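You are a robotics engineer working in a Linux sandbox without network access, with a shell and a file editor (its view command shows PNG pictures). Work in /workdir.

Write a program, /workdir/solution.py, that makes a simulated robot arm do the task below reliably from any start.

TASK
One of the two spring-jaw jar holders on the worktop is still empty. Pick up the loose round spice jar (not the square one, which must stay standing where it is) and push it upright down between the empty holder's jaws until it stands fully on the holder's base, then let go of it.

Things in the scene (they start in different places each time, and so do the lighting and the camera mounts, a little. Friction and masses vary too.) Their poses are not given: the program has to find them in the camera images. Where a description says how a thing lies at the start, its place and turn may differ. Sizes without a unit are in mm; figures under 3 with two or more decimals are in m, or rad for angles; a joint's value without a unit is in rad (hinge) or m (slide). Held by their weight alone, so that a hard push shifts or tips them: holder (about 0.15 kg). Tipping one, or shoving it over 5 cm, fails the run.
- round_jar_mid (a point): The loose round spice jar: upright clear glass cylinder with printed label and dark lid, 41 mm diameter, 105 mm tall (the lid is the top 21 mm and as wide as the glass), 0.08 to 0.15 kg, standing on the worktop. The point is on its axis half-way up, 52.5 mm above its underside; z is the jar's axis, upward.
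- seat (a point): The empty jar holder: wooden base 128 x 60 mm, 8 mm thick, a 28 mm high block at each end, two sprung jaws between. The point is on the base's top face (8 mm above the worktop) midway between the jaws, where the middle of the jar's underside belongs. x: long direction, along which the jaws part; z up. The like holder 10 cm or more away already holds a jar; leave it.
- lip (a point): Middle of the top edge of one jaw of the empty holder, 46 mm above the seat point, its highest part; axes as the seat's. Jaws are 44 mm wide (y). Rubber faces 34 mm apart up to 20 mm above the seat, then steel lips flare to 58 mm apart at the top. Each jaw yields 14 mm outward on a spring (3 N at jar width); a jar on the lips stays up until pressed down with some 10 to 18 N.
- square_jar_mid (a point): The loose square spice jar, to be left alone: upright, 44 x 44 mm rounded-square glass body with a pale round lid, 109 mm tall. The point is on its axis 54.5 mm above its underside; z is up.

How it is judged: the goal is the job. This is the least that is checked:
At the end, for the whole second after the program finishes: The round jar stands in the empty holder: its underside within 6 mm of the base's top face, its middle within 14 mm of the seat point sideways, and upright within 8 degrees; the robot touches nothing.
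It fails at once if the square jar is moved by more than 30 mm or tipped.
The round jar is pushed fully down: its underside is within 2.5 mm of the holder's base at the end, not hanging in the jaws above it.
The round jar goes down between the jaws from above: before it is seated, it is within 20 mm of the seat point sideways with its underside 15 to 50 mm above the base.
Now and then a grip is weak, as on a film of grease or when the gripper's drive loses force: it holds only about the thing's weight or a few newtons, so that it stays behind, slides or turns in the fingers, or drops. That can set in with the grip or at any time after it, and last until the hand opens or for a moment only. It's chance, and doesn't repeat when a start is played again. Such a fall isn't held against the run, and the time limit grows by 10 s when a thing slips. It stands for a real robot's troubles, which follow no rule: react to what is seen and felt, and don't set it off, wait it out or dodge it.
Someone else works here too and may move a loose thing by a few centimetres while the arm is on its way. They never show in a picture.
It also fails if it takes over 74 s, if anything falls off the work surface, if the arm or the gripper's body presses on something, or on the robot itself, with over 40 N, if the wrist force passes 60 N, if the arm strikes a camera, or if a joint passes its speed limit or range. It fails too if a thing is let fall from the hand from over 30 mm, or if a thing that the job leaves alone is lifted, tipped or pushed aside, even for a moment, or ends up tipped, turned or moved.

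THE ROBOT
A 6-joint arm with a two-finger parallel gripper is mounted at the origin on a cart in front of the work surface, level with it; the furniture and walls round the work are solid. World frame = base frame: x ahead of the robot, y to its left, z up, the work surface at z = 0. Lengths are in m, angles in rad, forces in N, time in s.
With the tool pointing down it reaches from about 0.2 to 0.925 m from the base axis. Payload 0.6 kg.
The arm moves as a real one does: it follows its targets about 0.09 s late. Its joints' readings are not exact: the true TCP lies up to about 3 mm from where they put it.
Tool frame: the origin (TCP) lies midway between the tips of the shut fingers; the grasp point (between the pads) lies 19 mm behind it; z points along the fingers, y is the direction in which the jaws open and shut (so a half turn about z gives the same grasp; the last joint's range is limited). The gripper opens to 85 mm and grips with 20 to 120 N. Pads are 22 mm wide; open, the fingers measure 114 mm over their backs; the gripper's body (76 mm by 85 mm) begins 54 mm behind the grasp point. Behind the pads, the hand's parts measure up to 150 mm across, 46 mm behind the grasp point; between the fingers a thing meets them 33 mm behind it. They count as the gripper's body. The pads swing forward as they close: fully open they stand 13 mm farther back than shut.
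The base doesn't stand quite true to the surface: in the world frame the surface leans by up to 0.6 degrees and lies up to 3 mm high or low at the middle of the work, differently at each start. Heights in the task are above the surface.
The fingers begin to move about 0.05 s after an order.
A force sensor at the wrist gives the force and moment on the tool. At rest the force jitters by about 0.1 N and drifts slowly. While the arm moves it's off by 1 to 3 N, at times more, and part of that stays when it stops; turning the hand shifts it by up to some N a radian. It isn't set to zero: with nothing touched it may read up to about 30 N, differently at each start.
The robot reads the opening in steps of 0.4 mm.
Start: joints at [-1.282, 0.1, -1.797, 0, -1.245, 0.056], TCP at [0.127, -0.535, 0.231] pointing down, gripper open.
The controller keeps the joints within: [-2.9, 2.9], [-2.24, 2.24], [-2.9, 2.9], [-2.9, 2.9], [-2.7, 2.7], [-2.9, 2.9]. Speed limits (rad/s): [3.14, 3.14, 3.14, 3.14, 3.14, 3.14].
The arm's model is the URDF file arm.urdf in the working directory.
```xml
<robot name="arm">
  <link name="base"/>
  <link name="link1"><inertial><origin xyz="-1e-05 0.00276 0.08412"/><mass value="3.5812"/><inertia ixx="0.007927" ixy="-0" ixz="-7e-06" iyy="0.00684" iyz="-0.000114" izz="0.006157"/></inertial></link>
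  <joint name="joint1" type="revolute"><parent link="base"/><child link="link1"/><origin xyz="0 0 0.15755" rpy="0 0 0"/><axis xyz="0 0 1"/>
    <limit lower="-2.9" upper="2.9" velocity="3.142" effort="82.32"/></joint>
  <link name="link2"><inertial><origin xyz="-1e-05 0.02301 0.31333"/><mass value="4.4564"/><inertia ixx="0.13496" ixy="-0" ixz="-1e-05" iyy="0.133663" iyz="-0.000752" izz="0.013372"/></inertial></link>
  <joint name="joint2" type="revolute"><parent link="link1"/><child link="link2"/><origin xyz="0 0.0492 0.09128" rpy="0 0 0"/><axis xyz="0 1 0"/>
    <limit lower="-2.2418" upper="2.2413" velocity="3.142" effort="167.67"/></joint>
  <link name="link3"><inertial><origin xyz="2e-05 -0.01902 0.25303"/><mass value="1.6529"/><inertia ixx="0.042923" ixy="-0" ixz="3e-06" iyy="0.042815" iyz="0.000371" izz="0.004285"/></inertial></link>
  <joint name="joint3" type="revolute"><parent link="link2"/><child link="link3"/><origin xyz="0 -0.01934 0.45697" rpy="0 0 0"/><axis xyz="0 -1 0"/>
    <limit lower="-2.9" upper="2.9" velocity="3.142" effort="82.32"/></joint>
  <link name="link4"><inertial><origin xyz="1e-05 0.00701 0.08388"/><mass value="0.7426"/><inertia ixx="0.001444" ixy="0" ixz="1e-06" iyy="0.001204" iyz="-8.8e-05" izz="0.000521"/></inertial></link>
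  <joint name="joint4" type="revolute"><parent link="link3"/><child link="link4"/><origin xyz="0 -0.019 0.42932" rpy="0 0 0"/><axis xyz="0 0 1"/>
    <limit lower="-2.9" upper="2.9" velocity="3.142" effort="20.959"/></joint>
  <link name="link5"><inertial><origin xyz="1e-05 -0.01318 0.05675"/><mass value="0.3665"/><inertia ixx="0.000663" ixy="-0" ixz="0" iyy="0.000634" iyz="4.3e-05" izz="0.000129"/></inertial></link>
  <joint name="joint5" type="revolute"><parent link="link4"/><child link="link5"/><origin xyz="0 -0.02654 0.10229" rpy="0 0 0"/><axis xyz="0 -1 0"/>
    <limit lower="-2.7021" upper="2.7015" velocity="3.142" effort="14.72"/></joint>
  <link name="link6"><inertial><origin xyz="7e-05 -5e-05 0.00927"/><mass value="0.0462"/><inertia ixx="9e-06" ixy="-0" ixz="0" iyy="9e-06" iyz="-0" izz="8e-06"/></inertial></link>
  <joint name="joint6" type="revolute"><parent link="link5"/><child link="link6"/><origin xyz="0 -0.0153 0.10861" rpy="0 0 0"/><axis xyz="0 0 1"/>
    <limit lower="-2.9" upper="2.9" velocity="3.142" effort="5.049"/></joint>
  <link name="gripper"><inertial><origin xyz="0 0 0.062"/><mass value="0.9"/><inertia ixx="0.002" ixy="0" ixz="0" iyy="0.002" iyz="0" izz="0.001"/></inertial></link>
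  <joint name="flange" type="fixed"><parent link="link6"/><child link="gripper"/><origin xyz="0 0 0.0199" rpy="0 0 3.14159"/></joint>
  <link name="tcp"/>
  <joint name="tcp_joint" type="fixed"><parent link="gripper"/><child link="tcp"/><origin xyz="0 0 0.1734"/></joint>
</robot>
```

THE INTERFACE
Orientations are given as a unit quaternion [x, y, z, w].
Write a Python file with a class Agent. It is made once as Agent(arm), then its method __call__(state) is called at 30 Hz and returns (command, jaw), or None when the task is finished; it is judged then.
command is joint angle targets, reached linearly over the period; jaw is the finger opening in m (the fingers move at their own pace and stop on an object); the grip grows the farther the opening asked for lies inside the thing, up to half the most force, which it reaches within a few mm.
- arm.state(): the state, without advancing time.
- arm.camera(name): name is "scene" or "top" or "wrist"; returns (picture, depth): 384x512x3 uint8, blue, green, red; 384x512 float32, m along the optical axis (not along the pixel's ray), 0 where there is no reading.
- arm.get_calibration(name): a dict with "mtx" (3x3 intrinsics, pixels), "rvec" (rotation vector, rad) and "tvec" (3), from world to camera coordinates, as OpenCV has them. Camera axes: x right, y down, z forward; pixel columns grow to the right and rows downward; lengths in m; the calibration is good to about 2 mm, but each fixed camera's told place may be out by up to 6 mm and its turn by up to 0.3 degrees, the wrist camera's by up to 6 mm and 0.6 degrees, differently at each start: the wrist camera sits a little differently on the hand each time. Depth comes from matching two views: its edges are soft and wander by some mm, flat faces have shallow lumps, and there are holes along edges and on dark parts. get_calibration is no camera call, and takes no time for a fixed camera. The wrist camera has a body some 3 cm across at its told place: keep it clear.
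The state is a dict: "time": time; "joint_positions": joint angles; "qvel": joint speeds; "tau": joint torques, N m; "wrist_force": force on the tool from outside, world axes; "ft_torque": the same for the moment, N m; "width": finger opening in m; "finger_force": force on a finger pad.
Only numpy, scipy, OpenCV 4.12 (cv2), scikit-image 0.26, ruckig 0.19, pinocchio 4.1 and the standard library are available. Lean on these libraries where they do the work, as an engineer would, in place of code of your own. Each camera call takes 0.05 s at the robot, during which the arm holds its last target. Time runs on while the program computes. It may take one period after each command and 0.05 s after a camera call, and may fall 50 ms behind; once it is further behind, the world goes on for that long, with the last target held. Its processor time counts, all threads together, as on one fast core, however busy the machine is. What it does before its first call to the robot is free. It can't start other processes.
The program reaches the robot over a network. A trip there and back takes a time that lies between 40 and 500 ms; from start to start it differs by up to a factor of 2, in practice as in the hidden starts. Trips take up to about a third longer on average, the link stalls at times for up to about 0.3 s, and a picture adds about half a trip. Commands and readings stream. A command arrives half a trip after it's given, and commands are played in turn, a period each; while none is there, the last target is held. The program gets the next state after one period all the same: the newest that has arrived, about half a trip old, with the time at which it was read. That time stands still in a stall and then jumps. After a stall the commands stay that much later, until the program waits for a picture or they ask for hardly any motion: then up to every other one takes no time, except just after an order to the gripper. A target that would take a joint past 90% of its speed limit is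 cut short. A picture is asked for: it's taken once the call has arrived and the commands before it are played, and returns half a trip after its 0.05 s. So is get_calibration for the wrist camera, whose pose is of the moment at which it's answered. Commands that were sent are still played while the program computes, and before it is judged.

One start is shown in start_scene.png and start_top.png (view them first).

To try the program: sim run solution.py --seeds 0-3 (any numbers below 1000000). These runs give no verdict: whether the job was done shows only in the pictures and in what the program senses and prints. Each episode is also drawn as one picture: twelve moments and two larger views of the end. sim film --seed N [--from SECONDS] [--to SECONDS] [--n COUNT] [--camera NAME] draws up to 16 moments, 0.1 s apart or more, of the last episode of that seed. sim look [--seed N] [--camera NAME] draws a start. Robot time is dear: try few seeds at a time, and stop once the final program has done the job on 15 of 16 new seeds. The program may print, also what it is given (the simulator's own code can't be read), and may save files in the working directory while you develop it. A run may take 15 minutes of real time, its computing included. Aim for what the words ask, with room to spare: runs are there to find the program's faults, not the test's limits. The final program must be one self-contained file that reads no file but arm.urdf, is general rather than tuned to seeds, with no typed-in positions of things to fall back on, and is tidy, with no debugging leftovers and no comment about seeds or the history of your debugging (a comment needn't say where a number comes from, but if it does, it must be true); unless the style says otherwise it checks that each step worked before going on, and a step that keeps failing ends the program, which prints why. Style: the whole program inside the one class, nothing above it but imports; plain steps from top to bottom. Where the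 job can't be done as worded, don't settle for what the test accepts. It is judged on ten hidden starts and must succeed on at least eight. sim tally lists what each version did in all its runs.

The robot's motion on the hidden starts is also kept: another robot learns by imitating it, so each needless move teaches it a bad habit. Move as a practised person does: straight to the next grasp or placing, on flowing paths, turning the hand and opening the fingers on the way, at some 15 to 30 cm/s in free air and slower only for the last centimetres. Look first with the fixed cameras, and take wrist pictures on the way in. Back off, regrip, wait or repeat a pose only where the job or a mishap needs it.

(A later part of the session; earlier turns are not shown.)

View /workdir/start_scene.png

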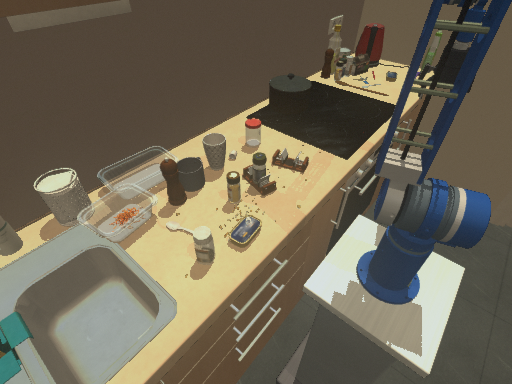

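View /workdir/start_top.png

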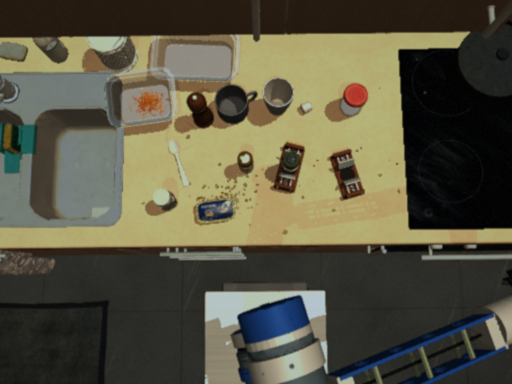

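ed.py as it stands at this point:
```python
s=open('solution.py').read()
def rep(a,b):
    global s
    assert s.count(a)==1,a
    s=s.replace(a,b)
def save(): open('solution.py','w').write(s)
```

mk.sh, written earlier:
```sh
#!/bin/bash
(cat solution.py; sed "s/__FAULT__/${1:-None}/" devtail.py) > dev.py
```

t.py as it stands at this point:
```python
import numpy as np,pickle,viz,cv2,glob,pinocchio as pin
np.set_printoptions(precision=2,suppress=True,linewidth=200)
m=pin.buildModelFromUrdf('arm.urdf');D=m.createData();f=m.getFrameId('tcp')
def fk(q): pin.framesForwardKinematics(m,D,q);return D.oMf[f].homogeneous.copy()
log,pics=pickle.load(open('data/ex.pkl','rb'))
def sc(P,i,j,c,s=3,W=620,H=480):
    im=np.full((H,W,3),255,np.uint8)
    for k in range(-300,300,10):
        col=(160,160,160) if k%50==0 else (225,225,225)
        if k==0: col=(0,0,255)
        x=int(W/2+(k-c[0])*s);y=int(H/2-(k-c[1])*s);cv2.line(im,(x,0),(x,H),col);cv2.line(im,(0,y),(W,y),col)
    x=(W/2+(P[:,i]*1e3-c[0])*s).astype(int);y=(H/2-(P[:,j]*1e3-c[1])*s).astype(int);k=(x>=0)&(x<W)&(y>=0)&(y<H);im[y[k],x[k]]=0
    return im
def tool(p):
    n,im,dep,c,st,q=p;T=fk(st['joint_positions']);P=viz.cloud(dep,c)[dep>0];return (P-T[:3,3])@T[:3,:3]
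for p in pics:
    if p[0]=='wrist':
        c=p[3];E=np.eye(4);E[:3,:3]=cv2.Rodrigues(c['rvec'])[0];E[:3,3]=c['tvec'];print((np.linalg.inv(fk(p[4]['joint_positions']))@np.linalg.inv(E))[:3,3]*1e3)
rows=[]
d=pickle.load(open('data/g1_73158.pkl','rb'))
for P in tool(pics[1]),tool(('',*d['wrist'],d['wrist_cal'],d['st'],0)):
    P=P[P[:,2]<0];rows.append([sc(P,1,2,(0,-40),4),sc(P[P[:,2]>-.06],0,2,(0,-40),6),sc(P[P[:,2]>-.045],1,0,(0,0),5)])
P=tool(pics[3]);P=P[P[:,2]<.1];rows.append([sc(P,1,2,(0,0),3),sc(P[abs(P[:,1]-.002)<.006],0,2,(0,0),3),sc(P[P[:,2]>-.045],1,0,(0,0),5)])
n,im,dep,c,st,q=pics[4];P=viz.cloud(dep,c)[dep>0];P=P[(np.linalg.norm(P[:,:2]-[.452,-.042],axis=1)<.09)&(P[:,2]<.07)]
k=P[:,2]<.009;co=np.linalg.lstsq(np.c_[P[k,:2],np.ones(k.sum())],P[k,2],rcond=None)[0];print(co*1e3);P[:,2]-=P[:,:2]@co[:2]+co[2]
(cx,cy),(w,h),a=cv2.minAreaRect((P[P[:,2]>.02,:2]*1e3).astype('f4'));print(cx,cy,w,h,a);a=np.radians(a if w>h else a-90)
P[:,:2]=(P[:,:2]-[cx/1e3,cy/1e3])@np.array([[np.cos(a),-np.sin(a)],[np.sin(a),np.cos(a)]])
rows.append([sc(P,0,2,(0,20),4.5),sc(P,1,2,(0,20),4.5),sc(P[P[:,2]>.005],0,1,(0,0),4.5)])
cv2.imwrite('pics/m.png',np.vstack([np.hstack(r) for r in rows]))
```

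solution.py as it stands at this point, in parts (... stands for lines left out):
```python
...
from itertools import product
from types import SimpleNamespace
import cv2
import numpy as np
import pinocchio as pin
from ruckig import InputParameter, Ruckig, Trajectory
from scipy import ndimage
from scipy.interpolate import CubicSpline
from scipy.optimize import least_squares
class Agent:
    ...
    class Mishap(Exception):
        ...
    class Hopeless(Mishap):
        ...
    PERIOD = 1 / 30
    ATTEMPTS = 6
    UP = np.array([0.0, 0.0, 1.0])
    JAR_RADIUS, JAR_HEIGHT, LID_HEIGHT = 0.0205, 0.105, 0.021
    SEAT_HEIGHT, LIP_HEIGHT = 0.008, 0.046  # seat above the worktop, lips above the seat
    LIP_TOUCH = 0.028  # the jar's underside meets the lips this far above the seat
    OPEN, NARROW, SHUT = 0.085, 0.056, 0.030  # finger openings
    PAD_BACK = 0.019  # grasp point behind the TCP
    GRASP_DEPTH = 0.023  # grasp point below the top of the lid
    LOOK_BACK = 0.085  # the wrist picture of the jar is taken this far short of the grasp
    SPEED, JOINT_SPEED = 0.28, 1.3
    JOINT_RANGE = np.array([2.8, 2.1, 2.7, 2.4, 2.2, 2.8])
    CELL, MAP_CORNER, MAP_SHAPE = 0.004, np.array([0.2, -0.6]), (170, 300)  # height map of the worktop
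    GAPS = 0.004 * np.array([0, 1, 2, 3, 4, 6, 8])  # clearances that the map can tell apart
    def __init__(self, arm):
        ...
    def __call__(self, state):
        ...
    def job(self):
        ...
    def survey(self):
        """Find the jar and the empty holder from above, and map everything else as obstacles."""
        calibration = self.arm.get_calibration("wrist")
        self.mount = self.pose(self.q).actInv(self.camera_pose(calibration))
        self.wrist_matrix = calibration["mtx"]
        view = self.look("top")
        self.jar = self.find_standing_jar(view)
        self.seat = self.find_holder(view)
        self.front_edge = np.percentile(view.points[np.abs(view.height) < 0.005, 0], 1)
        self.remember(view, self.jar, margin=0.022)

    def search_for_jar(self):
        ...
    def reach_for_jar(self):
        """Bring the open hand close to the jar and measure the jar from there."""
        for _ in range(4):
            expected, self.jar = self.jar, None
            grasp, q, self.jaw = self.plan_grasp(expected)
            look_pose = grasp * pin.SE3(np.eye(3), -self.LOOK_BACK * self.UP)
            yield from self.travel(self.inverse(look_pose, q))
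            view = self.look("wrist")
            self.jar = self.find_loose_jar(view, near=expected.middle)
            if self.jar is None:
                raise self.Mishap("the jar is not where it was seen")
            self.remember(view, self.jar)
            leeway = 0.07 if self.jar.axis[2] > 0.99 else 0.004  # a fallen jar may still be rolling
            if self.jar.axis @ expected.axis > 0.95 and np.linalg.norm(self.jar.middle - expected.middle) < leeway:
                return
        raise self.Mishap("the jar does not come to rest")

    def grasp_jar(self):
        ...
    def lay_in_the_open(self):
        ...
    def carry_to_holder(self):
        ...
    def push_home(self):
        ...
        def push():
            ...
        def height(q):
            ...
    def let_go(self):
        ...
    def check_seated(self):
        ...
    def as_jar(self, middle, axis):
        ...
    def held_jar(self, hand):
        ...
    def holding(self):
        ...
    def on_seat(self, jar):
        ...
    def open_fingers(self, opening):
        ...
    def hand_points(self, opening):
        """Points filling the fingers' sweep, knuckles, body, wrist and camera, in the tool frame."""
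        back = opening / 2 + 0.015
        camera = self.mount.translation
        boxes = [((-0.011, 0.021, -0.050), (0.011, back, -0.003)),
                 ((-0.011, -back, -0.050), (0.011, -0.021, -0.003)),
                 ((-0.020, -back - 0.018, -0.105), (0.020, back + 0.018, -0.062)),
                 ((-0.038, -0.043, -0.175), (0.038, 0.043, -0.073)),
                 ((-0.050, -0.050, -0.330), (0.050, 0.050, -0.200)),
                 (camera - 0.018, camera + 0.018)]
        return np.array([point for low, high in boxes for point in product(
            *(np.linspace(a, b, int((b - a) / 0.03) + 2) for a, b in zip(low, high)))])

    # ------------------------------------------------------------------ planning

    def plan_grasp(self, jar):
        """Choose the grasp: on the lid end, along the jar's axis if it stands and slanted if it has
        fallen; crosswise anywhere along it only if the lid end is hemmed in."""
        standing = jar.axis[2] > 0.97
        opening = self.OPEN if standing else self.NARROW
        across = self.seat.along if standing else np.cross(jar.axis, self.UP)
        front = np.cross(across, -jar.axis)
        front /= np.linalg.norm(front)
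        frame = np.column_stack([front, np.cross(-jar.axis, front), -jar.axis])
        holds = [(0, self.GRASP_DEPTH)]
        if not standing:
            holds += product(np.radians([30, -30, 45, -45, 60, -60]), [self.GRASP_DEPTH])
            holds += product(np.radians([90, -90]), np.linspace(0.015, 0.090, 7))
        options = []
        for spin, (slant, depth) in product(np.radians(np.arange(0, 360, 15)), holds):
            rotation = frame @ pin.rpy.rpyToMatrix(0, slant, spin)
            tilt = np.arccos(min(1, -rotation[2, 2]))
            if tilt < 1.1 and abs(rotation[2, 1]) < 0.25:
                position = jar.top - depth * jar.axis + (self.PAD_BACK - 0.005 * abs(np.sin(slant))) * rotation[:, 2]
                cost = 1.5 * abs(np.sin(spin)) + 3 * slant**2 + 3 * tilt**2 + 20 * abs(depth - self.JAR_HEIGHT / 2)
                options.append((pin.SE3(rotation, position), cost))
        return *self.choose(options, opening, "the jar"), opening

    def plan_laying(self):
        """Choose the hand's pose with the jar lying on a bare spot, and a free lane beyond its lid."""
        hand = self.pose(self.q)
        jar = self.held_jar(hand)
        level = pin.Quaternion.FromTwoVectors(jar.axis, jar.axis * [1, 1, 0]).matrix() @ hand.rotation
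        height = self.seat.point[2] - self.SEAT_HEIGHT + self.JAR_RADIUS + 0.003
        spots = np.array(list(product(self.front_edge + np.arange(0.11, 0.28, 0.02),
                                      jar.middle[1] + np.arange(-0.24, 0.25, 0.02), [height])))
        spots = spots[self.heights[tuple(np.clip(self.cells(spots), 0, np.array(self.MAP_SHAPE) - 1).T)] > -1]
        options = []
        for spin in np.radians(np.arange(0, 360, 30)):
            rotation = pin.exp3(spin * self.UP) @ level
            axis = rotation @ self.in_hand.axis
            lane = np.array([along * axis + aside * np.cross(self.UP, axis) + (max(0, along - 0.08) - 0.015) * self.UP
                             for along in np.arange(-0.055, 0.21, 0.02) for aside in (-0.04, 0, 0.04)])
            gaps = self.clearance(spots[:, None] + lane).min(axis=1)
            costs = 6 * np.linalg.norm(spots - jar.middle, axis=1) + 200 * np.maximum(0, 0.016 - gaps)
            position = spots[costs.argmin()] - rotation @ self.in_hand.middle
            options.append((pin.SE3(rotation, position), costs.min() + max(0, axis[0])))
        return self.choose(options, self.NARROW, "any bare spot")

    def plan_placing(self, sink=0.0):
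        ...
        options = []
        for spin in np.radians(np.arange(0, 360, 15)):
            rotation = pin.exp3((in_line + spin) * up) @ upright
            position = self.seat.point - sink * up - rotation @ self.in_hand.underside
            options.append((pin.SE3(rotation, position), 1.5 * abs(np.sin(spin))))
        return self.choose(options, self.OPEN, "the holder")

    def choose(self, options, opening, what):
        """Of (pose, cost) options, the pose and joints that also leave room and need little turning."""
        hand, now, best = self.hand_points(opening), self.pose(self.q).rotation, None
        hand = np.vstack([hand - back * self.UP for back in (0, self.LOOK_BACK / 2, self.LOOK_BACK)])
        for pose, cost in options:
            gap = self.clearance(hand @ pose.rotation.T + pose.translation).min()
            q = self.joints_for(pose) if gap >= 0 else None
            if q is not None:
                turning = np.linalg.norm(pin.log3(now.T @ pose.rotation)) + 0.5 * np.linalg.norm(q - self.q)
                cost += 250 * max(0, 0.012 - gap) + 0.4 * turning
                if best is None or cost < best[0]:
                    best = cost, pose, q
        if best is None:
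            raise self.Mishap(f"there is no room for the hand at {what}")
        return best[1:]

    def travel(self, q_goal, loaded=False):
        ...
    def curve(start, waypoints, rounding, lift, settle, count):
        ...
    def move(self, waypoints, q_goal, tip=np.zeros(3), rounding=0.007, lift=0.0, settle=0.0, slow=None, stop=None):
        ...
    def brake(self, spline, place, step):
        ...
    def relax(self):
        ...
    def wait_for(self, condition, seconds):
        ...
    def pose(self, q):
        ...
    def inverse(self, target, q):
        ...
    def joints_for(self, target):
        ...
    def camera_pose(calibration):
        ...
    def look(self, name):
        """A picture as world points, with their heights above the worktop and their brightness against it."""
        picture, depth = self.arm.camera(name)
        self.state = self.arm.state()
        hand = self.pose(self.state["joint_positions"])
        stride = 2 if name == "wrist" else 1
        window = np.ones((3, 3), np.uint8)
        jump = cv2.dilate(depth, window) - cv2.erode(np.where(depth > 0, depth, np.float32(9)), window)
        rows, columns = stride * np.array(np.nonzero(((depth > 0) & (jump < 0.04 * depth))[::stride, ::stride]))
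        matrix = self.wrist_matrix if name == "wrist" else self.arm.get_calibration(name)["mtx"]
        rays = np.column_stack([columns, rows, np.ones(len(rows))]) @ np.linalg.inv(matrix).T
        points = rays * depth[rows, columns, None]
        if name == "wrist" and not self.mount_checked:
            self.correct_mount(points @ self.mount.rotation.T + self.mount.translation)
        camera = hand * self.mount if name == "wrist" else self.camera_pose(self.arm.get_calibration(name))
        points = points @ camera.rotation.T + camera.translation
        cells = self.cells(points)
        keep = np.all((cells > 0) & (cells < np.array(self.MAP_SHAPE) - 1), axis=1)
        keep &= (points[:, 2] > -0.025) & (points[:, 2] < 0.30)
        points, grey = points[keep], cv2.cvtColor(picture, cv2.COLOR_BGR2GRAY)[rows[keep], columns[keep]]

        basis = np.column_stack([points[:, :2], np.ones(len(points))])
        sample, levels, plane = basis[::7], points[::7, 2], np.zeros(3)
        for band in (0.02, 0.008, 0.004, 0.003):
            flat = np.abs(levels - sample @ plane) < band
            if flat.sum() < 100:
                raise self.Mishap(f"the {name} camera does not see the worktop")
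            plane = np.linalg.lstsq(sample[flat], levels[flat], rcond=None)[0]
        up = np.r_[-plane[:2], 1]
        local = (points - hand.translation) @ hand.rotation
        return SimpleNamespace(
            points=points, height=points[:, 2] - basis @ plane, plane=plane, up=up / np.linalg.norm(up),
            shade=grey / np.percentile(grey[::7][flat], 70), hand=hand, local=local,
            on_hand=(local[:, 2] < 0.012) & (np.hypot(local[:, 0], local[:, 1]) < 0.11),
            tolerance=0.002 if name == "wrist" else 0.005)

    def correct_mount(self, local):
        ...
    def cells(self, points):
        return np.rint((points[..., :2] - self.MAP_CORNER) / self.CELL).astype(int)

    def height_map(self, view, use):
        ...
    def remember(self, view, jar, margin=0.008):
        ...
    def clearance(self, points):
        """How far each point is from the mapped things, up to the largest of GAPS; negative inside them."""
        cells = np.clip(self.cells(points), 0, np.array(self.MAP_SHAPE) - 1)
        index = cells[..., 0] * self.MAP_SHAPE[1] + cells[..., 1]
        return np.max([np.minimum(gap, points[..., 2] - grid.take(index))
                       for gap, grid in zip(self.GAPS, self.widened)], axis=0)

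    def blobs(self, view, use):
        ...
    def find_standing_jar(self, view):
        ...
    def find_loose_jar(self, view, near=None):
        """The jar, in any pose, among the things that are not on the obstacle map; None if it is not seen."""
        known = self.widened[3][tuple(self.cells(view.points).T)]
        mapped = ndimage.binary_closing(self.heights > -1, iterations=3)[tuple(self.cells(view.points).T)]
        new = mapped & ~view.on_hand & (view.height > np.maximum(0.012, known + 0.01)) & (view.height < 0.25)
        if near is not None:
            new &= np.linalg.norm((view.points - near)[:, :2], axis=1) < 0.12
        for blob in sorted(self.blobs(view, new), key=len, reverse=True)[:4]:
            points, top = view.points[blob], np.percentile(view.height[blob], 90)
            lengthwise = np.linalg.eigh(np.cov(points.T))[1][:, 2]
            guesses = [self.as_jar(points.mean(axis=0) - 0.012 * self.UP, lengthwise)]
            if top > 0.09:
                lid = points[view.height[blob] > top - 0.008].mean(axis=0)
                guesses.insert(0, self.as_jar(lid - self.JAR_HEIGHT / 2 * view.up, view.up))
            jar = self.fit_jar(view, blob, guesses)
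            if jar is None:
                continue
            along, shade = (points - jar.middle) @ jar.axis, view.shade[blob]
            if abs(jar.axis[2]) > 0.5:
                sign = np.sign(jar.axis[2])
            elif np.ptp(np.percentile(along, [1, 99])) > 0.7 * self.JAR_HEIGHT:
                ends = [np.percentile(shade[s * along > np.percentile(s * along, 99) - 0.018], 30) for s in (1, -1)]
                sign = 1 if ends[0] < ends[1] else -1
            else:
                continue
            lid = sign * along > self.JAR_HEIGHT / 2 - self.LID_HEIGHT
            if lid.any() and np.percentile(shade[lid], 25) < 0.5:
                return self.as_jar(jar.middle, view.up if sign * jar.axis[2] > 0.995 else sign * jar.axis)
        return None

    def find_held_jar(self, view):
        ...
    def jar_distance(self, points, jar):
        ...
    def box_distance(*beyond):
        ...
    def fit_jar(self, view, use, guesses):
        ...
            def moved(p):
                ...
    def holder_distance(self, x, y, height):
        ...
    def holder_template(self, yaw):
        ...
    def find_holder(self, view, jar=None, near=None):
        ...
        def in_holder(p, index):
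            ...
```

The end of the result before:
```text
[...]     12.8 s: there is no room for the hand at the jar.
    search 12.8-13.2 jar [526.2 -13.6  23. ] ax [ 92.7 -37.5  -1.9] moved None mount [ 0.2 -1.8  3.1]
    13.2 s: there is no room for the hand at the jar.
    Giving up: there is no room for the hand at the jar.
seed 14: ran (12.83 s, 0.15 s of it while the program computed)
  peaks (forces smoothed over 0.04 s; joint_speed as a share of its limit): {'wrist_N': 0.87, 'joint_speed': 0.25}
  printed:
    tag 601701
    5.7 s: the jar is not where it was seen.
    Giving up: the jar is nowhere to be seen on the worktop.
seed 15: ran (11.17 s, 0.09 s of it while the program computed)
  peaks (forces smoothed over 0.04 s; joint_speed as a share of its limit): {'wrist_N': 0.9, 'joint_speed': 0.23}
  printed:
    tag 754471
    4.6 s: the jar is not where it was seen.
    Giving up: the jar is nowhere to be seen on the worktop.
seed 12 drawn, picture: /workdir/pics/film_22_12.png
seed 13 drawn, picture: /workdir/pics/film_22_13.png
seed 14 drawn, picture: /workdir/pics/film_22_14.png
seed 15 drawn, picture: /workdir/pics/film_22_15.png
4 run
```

```bash
cd /workdir; python3 - <<'E'
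from ed import *
rep('''        mapped = ndimage.binary_closing(self.heights > -1, iterations=3)[tuple(self.cells(view.points).T)]
        new = mapped & ~view.on_hand & (view.height > np.maximum(0.012, known + 0.01)) & (view.height < 0.25)
''','''        new = self.on_worktop(view.points) & ~view.on_hand
        new &= (view.height > np.maximum(0.012, known + 0.01)) & (view.height < 0.25)
''')
rep('''        spots = spots[self.heights[tuple(np.clip(self.cells(spots), 0, np.array(self.MAP_SHAPE) - 1).T)] > -1]
''','''        spots = spots[self.on_worktop(spots)]
''')
rep('''        self.remember(view, self.jar, margin=0.022)
''','''        self.worktop = ndimage.binary_closing(self.height_map(view, ~view.on_hand) > -1, iterations=4)
        self.remember(view, self.jar, margin=0.022)
''')
rep('''        return np.rint((points[..., :2] - self.MAP_CORNER) / self.CELL).astype(int)
''','''        """The map cells under the points; those off the map fall on its border."""
        cells = np.rint((points[..., :2] - self.MAP_CORNER) / self.CELL).astype(int)
        return np.clip(cells, 0, np.array(self.MAP_SHAPE) - 1)

    def on_worktop(self, points):
        return self.worktop[tuple(self.cells(points).T)]
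''')
rep("cells = np.clip(self.cells(points), 0, np.array(self.MAP_SHAPE) - 1)","cells = self.cells(points)")
save()
E
cat > rp.py <<'E'
import numpy as np,pickle,glob,time,solution,sys,cv2
np.set_printoptions(precision=4,suppress=True,linewidth=200)
class Arm:
    def camera(s,n): return s.p[1],s.p[2]
    def get_calibration(s,n): return s.w if n=='wrist' else s.p[3]
    def state(s): return s.p[4]
def load(f):
    log,pics,w=pickle.load(open(f,'rb'));arm=Arm();arm.w=w;arm.p=pics[0];A=solution.Agent(arm);A.state=log[0][0] if log else pics[0][4];A.q=pics[0][4]['joint_positions'];A.survey()
    def v(i):
        arm.p=pics[i];A.q=pics[i][4]['joint_positions'];return A.look(pics[i][0])
    return A,v,pics
def showmap(A):
    H=A.heights[::-1,::-1];im=cv2.applyColorMap(np.clip(H/.13*255,0,255).astype('u1'),cv2.COLORMAP_TURBO);im[H<-.5]=0;im[~A.worktop[::-1,::-1]]//=2
    return cv2.resize(im,None,fx=5,fy=5,interpolation=0)
if __name__=='__main__':
  for f in sorted(glob.glob('data/r*')):
    A,v,pics=load(f);V=v(1);j=A.find_loose_jar(V,A.jar.middle);print(f,A.front_edge,j and j.middle)
  A,v,pics=load('data/r180332.pkl');V=v(1);A.remember(V,A.find_loose_jar(V,A.jar.middle))
  cv2.imwrite('pics/m.png',showmap(A))
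E
python3 rp.py
```

View /workdir/pics/m.png

View /workdir/pics/film_22_13.png

```text
data/r104777.pkl 0.28022910874985363 [0.3683 0.2336 0.0566]
data/r112458.pkl 0.2824522724587755 [0.4289 0.0982 0.0534]
data/r180332.pkl 0.28216980855799556 [0.3837 0.2491 0.0546]
data/r273163.pkl 0.2741104316921568 [0.4351 0.2104 0.0527]
data/r387144.pkl 0.2842187846266419 [0.3328 0.2398 0.0526]
data/r408816.pkl 0.2775258143270888 [0.4145 0.0709 0.055 ]
data/r529994.pkl 0.2782748929051193 [0.4193 0.197  0.0537]
data/r569284.pkl 0.2815790576162381 [0.4389 0.1498 0.0567]
data/r601701.pkl 0.276148783903187 [0.383  0.3039 0.0521]
data/r612274.pkl 0.2764227198597446 [0.4298 0.1797 0.0529]
data/r613430.pkl 0.27194120955389667 [0.5091 0.1158 0.0561]
data/r662896.pkl 0.2769480314547973 [0.351  0.2997 0.0554]
data/r685569.pkl 0.278132802559225 [0.4943 0.0815 0.0558]
data/r74510.pkl 0.2783262167990014 [0.3742 0.2631 0.0515]
data/r754471.pkl 0.2762616173811989 [0.4178 0.0967 0.0512]
data/r896256.pkl 0.2694712884243467 [0.4624 0.0824 0.0509]
```

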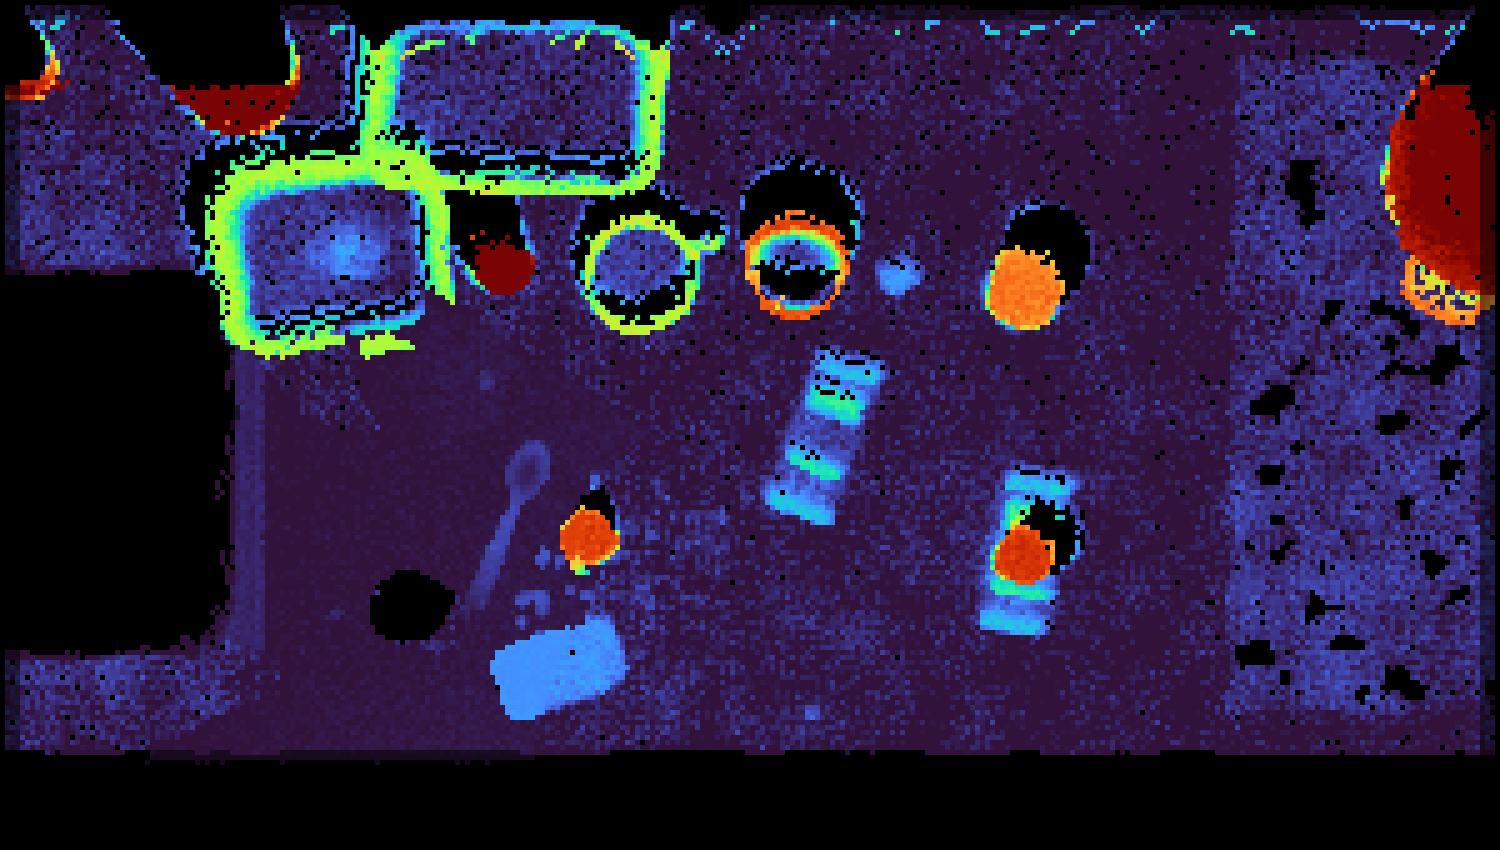

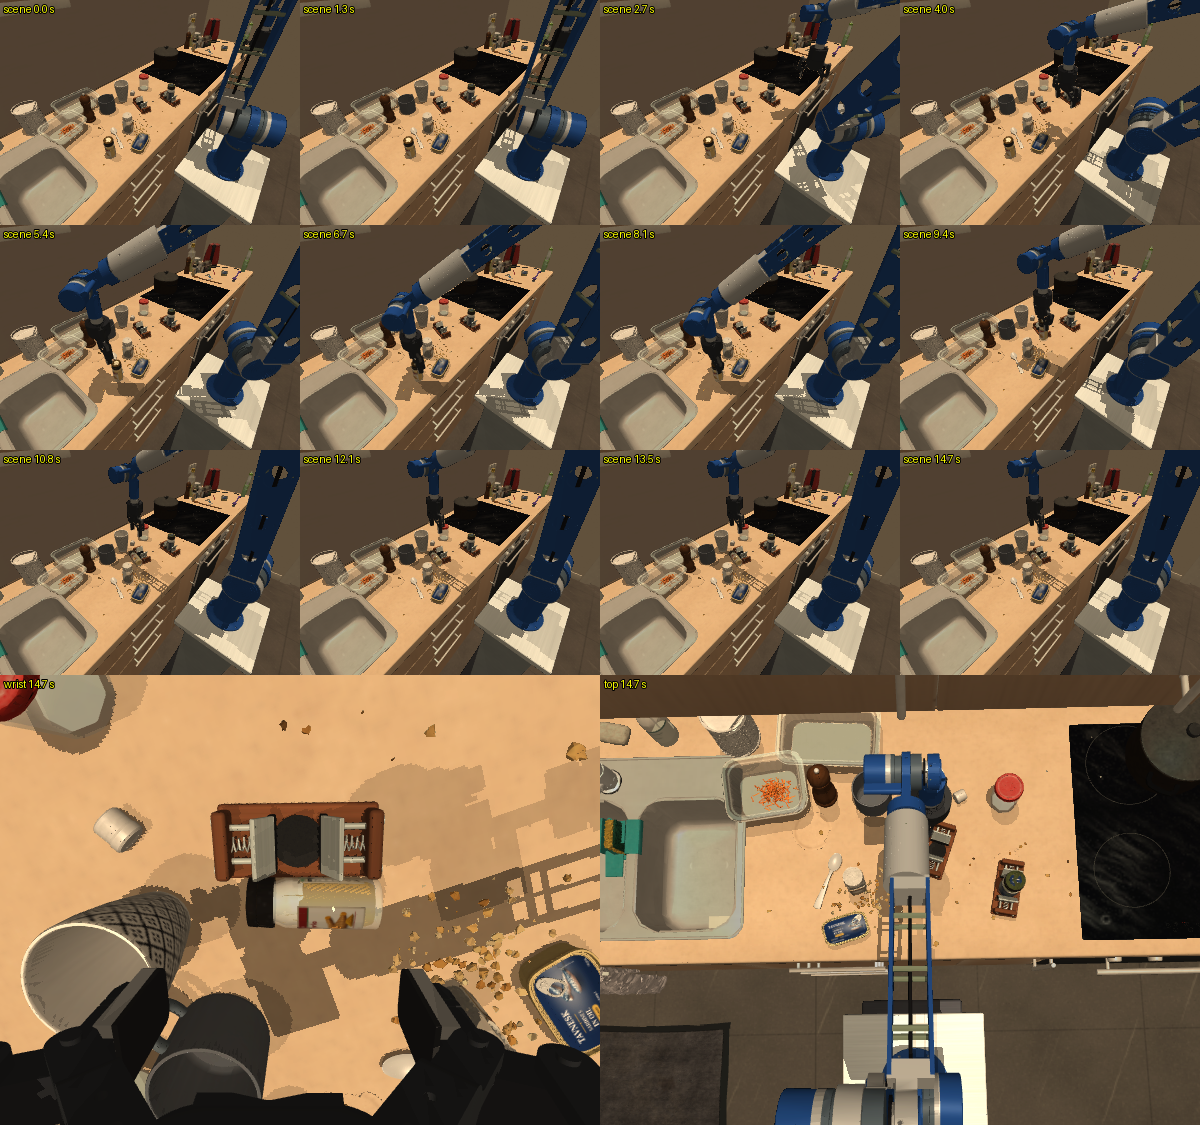

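```bash
cd /workdir; python3 - <<'E'
from ed import *
rep("self.plan_grasp(expected)","self.plan_grasp(expected, least_gap=-0.06)  # the close look may find more room")
rep("def plan_grasp(self, jar):","def plan_grasp(self, jar, least_gap=0.0):")
rep('''opening, "the jar"), opening''','''opening, "the jar", least_gap), opening''')
rep("def choose(self, options, opening, what):","def choose(self, options, opening, what, least_gap=0.0):")
rep("if gap >= 0 else","if gap >= least_gap else")
rep("np.linspace(0.015, 0.090, 7)","np.linspace(0.012, 0.093, 22)")
rep("0.005 * abs(np.sin(slant))","0.008 * np.sin(slant)**2")
rep('''        boxes = [((-0.011, 0.021, -0.050), (0.011, back, -0.003)),
                 ((-0.011, -back, -0.050), (0.011, -0.021, -0.003)),
                 ((-0.020, -back - 0.018, -0.105), (0.020, back + 0.018, -0.062)),
                 ((-0.038, -0.043, -0.175), (0.038, 0.043, -0.073)),
                 ((-0.050, -0.050, -0.330), (0.050, 0.050, -0.200)),
                 (camera - 0.018, camera + 0.018)]
        return np.array([point for low, high in boxes for point in product(
            *(np.linspace(a, b, int((b - a) / 0.03) + 2) for a, b in zip(low, high)))])
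''','''        boxes = [((-0.011, 0.021, -0.050), (0.011, back, -0.003), 0.016),  # corner, corner, point spacing
                 ((-0.011, -back, -0.050), (0.011, -0.021, -0.003), 0.016),
                 ((-0.020, -back - 0.018, -0.105), (0.020, back + 0.018, -0.062), 0.025),
                 ((-0.038, -0.043, -0.175), (0.038, 0.043, -0.073), 0.03),
                 ((-0.050, -0.050, -0.330), (0.050, 0.050, -0.200), 0.04),
                 (camera - 0.018, camera + 0.018, 0.03)]
        return np.array([point for low, high, spacing in boxes for point in product(
            *(np.linspace(a, b, int((b - a) / spacing) + 2) for a, b in zip(low, high)))])
''')
rep('''        for pose, cost in options:
''','''        for pose, cost in sorted(options, key=lambda option: option[1]):
            if best is not None and cost >= best[0]:
                break
''')
save()
E
cat > t.py <<'E'
from rp import *
A,v,pics=load('data/r180332.pkl');V=v(1);A.remember(V,A.find_loose_jar(V,A.jar.middle));j=A.find_loose_jar(v(2));t=time.process_time()
g,q,o=A.plan_grasp(j,-.06);print(g,q,time.process_time()-t)
A.q=q;A.in_hand=A.as_jar(g.actInv(j.middle),g.rotation.T@j.axis);t=time.process_time();p,q=A.plan_laying();print(A.held_jar(p),q,time.process_time()-t)
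E
python3 t.py && ./mk.sh "('carry_to_holder',42,8,0.05)" && sim run dev.py --seeds 12-15
```

```text
  R =
  0.923381  -0.383583 -0.0152161
 -0.383531  -0.923506  0.0063201
-0.0164765          0  -0.999864
  p =   0.545669 -0.0223044   0.011919
 [ 0.0123  0.3605 -1.9603  0.0088 -0.836   0.4   ] 0.0506037909999999
namespace(middle=array([0.3922, 0.0058, 0.0284]), axis=array([ 0.1296, -0.9916,  0.    ]), underside=array([0.3854, 0.0578, 0.0284]), top=array([ 0.399 , -0.0463,  0.0284])) [ 0.0398  0.0615 -2.3209 -0.     -0.7591  1.4807] 0.09273825600000007
seed 12: ran (29.86 s, 0.26 s of it while the program computed)
  peaks (forces smoothed over 0.04 s; joint_speed as a share of its limit): {'wrist_N': 5.87, 'joint_speed': 0.38}
  printed:
    tag 529994
    reach_ 0.9-5.7 jar [419.5 197.   53.8] ax [ -1.2   0.5 100. ] moved [ 2.2 -1.1  1.3] mount [-2.   1.5  4.1]
    grasp_ 5.7-7.8 
    10.3 s: the jar slipped out of the fingers.
    search 10.3-11.7 jar [433.2 125.7  19.4] ax [ 43.9 -89.9  -1.9] moved None mount [-2.   1.5  4.1]
    reach_ 11.7-15.8 jar [430.5 130.7  21.8] ax [ 44.2 -89.7  -0.1] moved [-2.7  5.1  2.4] mount [-2.   1.5  4.1]
    grasp_ 15.8-17.8 
    22.0 s: the empty holder is not to be seen.
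    23.6 s: the empty holder is not to be seen.
    25.1 s: the empty holder is not to be seen.
    26.7 s: the empty holder is not to be seen.
    28.3 s: the empty holder is not to be seen.
    Giving up: the empty holder is not to be seen.
seed 13: ran (23.65 s, 0.15 s of it while the program computed)
  peaks (forces smoothed over 0.04 s; joint_speed as a share of its limit): {'wrist_N': 18.16, 'joint_speed': 0.31}; upsets: ['round_jar was moved 32 mm at 4.3 s']
  printed:
    tag 180332
    reach_ 0.6-5.5 jar [385.  248.9  54.7] ax [  1.1  -0.1 100. ] moved [-20.7 -26.5   2.2] mount [ 0.3 -1.7  3. ]
    grasp_ 5.5-7.6 
    10.1 s: the jar slipped out of the fingers.
    search 10.1-11.3 jar [544.1 111.2  55.1] ax [  0.1  -0.2 100. ] moved None mount [ 0.3 -1.7  3. ]
    reach_ 11.3-13.1 jar [546.4 109.8  53.3] ax [  1.3  -0.1 100. ] moved [ 2.2 -1.4 -1.8] mount [ 0.3 -1.7  3. ]
    grasp_ 13.1-15.3 
    carry_ 15.3-17.5 seat [523.  -63.8   7.9] moved [-5.6 -2.7 -5. ] hand [-0.3 -0.  67.6] [  -0.6   -0.  -100. ]
    push_h 17.5-20.2 h [1.  0.  0.5] F [-2.2 -0.1 16.4] ff 67
    let_go 20.2-21.5 
    Done: the jar is in the holder, 0.5 mm above the base, 0.6 mm off centre, leaning 0.2 degrees.
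seed 14: ran (26.82 s, 0.17 s of it while the program computed)
  peaks (forces smoothed over 0.04 s; joint_speed as a share of its limit): {'wrist_N': 6.13, 'joint_speed': 0.37}
  printed:
    tag 601701
    reach_ 0.8-5.7 jar [383.  303.9  52.1] ax [ -1.    0.2 100. ] moved [ 5.4 -3.9 -0.4] mount [ 2.6 -0.3  1.7]
    grasp_ 5.7-7.8 
    10.3 s: the jar slipped out of the fingers.
    search 10.3-11.7 jar [312.5   1.5  19. ] ax [-68.9 -72.5  -0.5] moved None mount [ 2.6 -0.3  1.7]
    reach_ 11.7-14.2 jar [313.3  -1.5  19.6] ax [-69.8 -71.6  -0.5] moved [ 0.8 -3.   0.5] mount [ 2.6 -0.3  1.7]
    grasp_ 14.2-16.1 
    19.3 s: the empty holder is not to be seen.
    20.8 s: the empty holder is not to be seen.
    22.4 s: the empty holder is not to be seen.
    23.9 s: the empty holder is not to be seen.
    25.3 s: the empty holder is not to be seen.
    Giving up: the empty holder is not to be seen.
seed 15: ran (35.44 s, 0.34 s of it while the program computed)
  peaks (forces smoothed over 0.04 s; joint_speed as a share of its limit): {'wrist_N': 6.82, 'joint_speed': 0.39}
  printed:
    tag 754471
    reach_ 0.6-4.7 jar [417.4  96.5  51.5] ax [ -0.6  -1.7 100. ] moved [ 5.7 -0.3 -1. ] mount [-1.1  6.5  4.2]
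    grasp_ 4.7-6.8 
    9.3 s: the jar slipped out of the fingers.
    search 9.3-10.6 jar [ 335.8 -234.     9.4] ax [-54.9 -83.6  -2.3] moved None mount [-1.1  6.5  4.2]
    reach_ 10.6-14.5 jar [ 339.1 -229.8   15.7] ax [-53.9 -84.2  -2.1] moved [3.3 4.2 6.4] mount [-1.1  6.5  4.2]
    grasp_ 14.5-16.3 
    lay_in 16.3-20.2 
    reach_ 20.2-23.2 jar [ 389.7 -168.6   17.3] ax [-89.2 -45.2  -1.6] moved [ 3.4  1.1 -3. ] mount [-1.1  6.5  4.2]
    grasp_ 23.2-25.0 
    28.2 s: the empty holder is not to be seen.
    29.6 s: the empty holder is not to be seen.
    31.1 s: the empty holder is not to be seen.
    32.5 s: the empty holder is not to be seen.
    34.0 s: the empty holder is not to be seen.
    Giving up: the empty holder is not to be seen.
seed 12 drawn, picture: /workdir/pics/film_26_12.png
seed 13 drawn, picture: /workdir/pics/film_26_13.png
seed 14 drawn, picture: /workdir/pics/film_26_14.png
seed 15 drawn, picture: /workdir/pics/film_26_15.png
4 run
```

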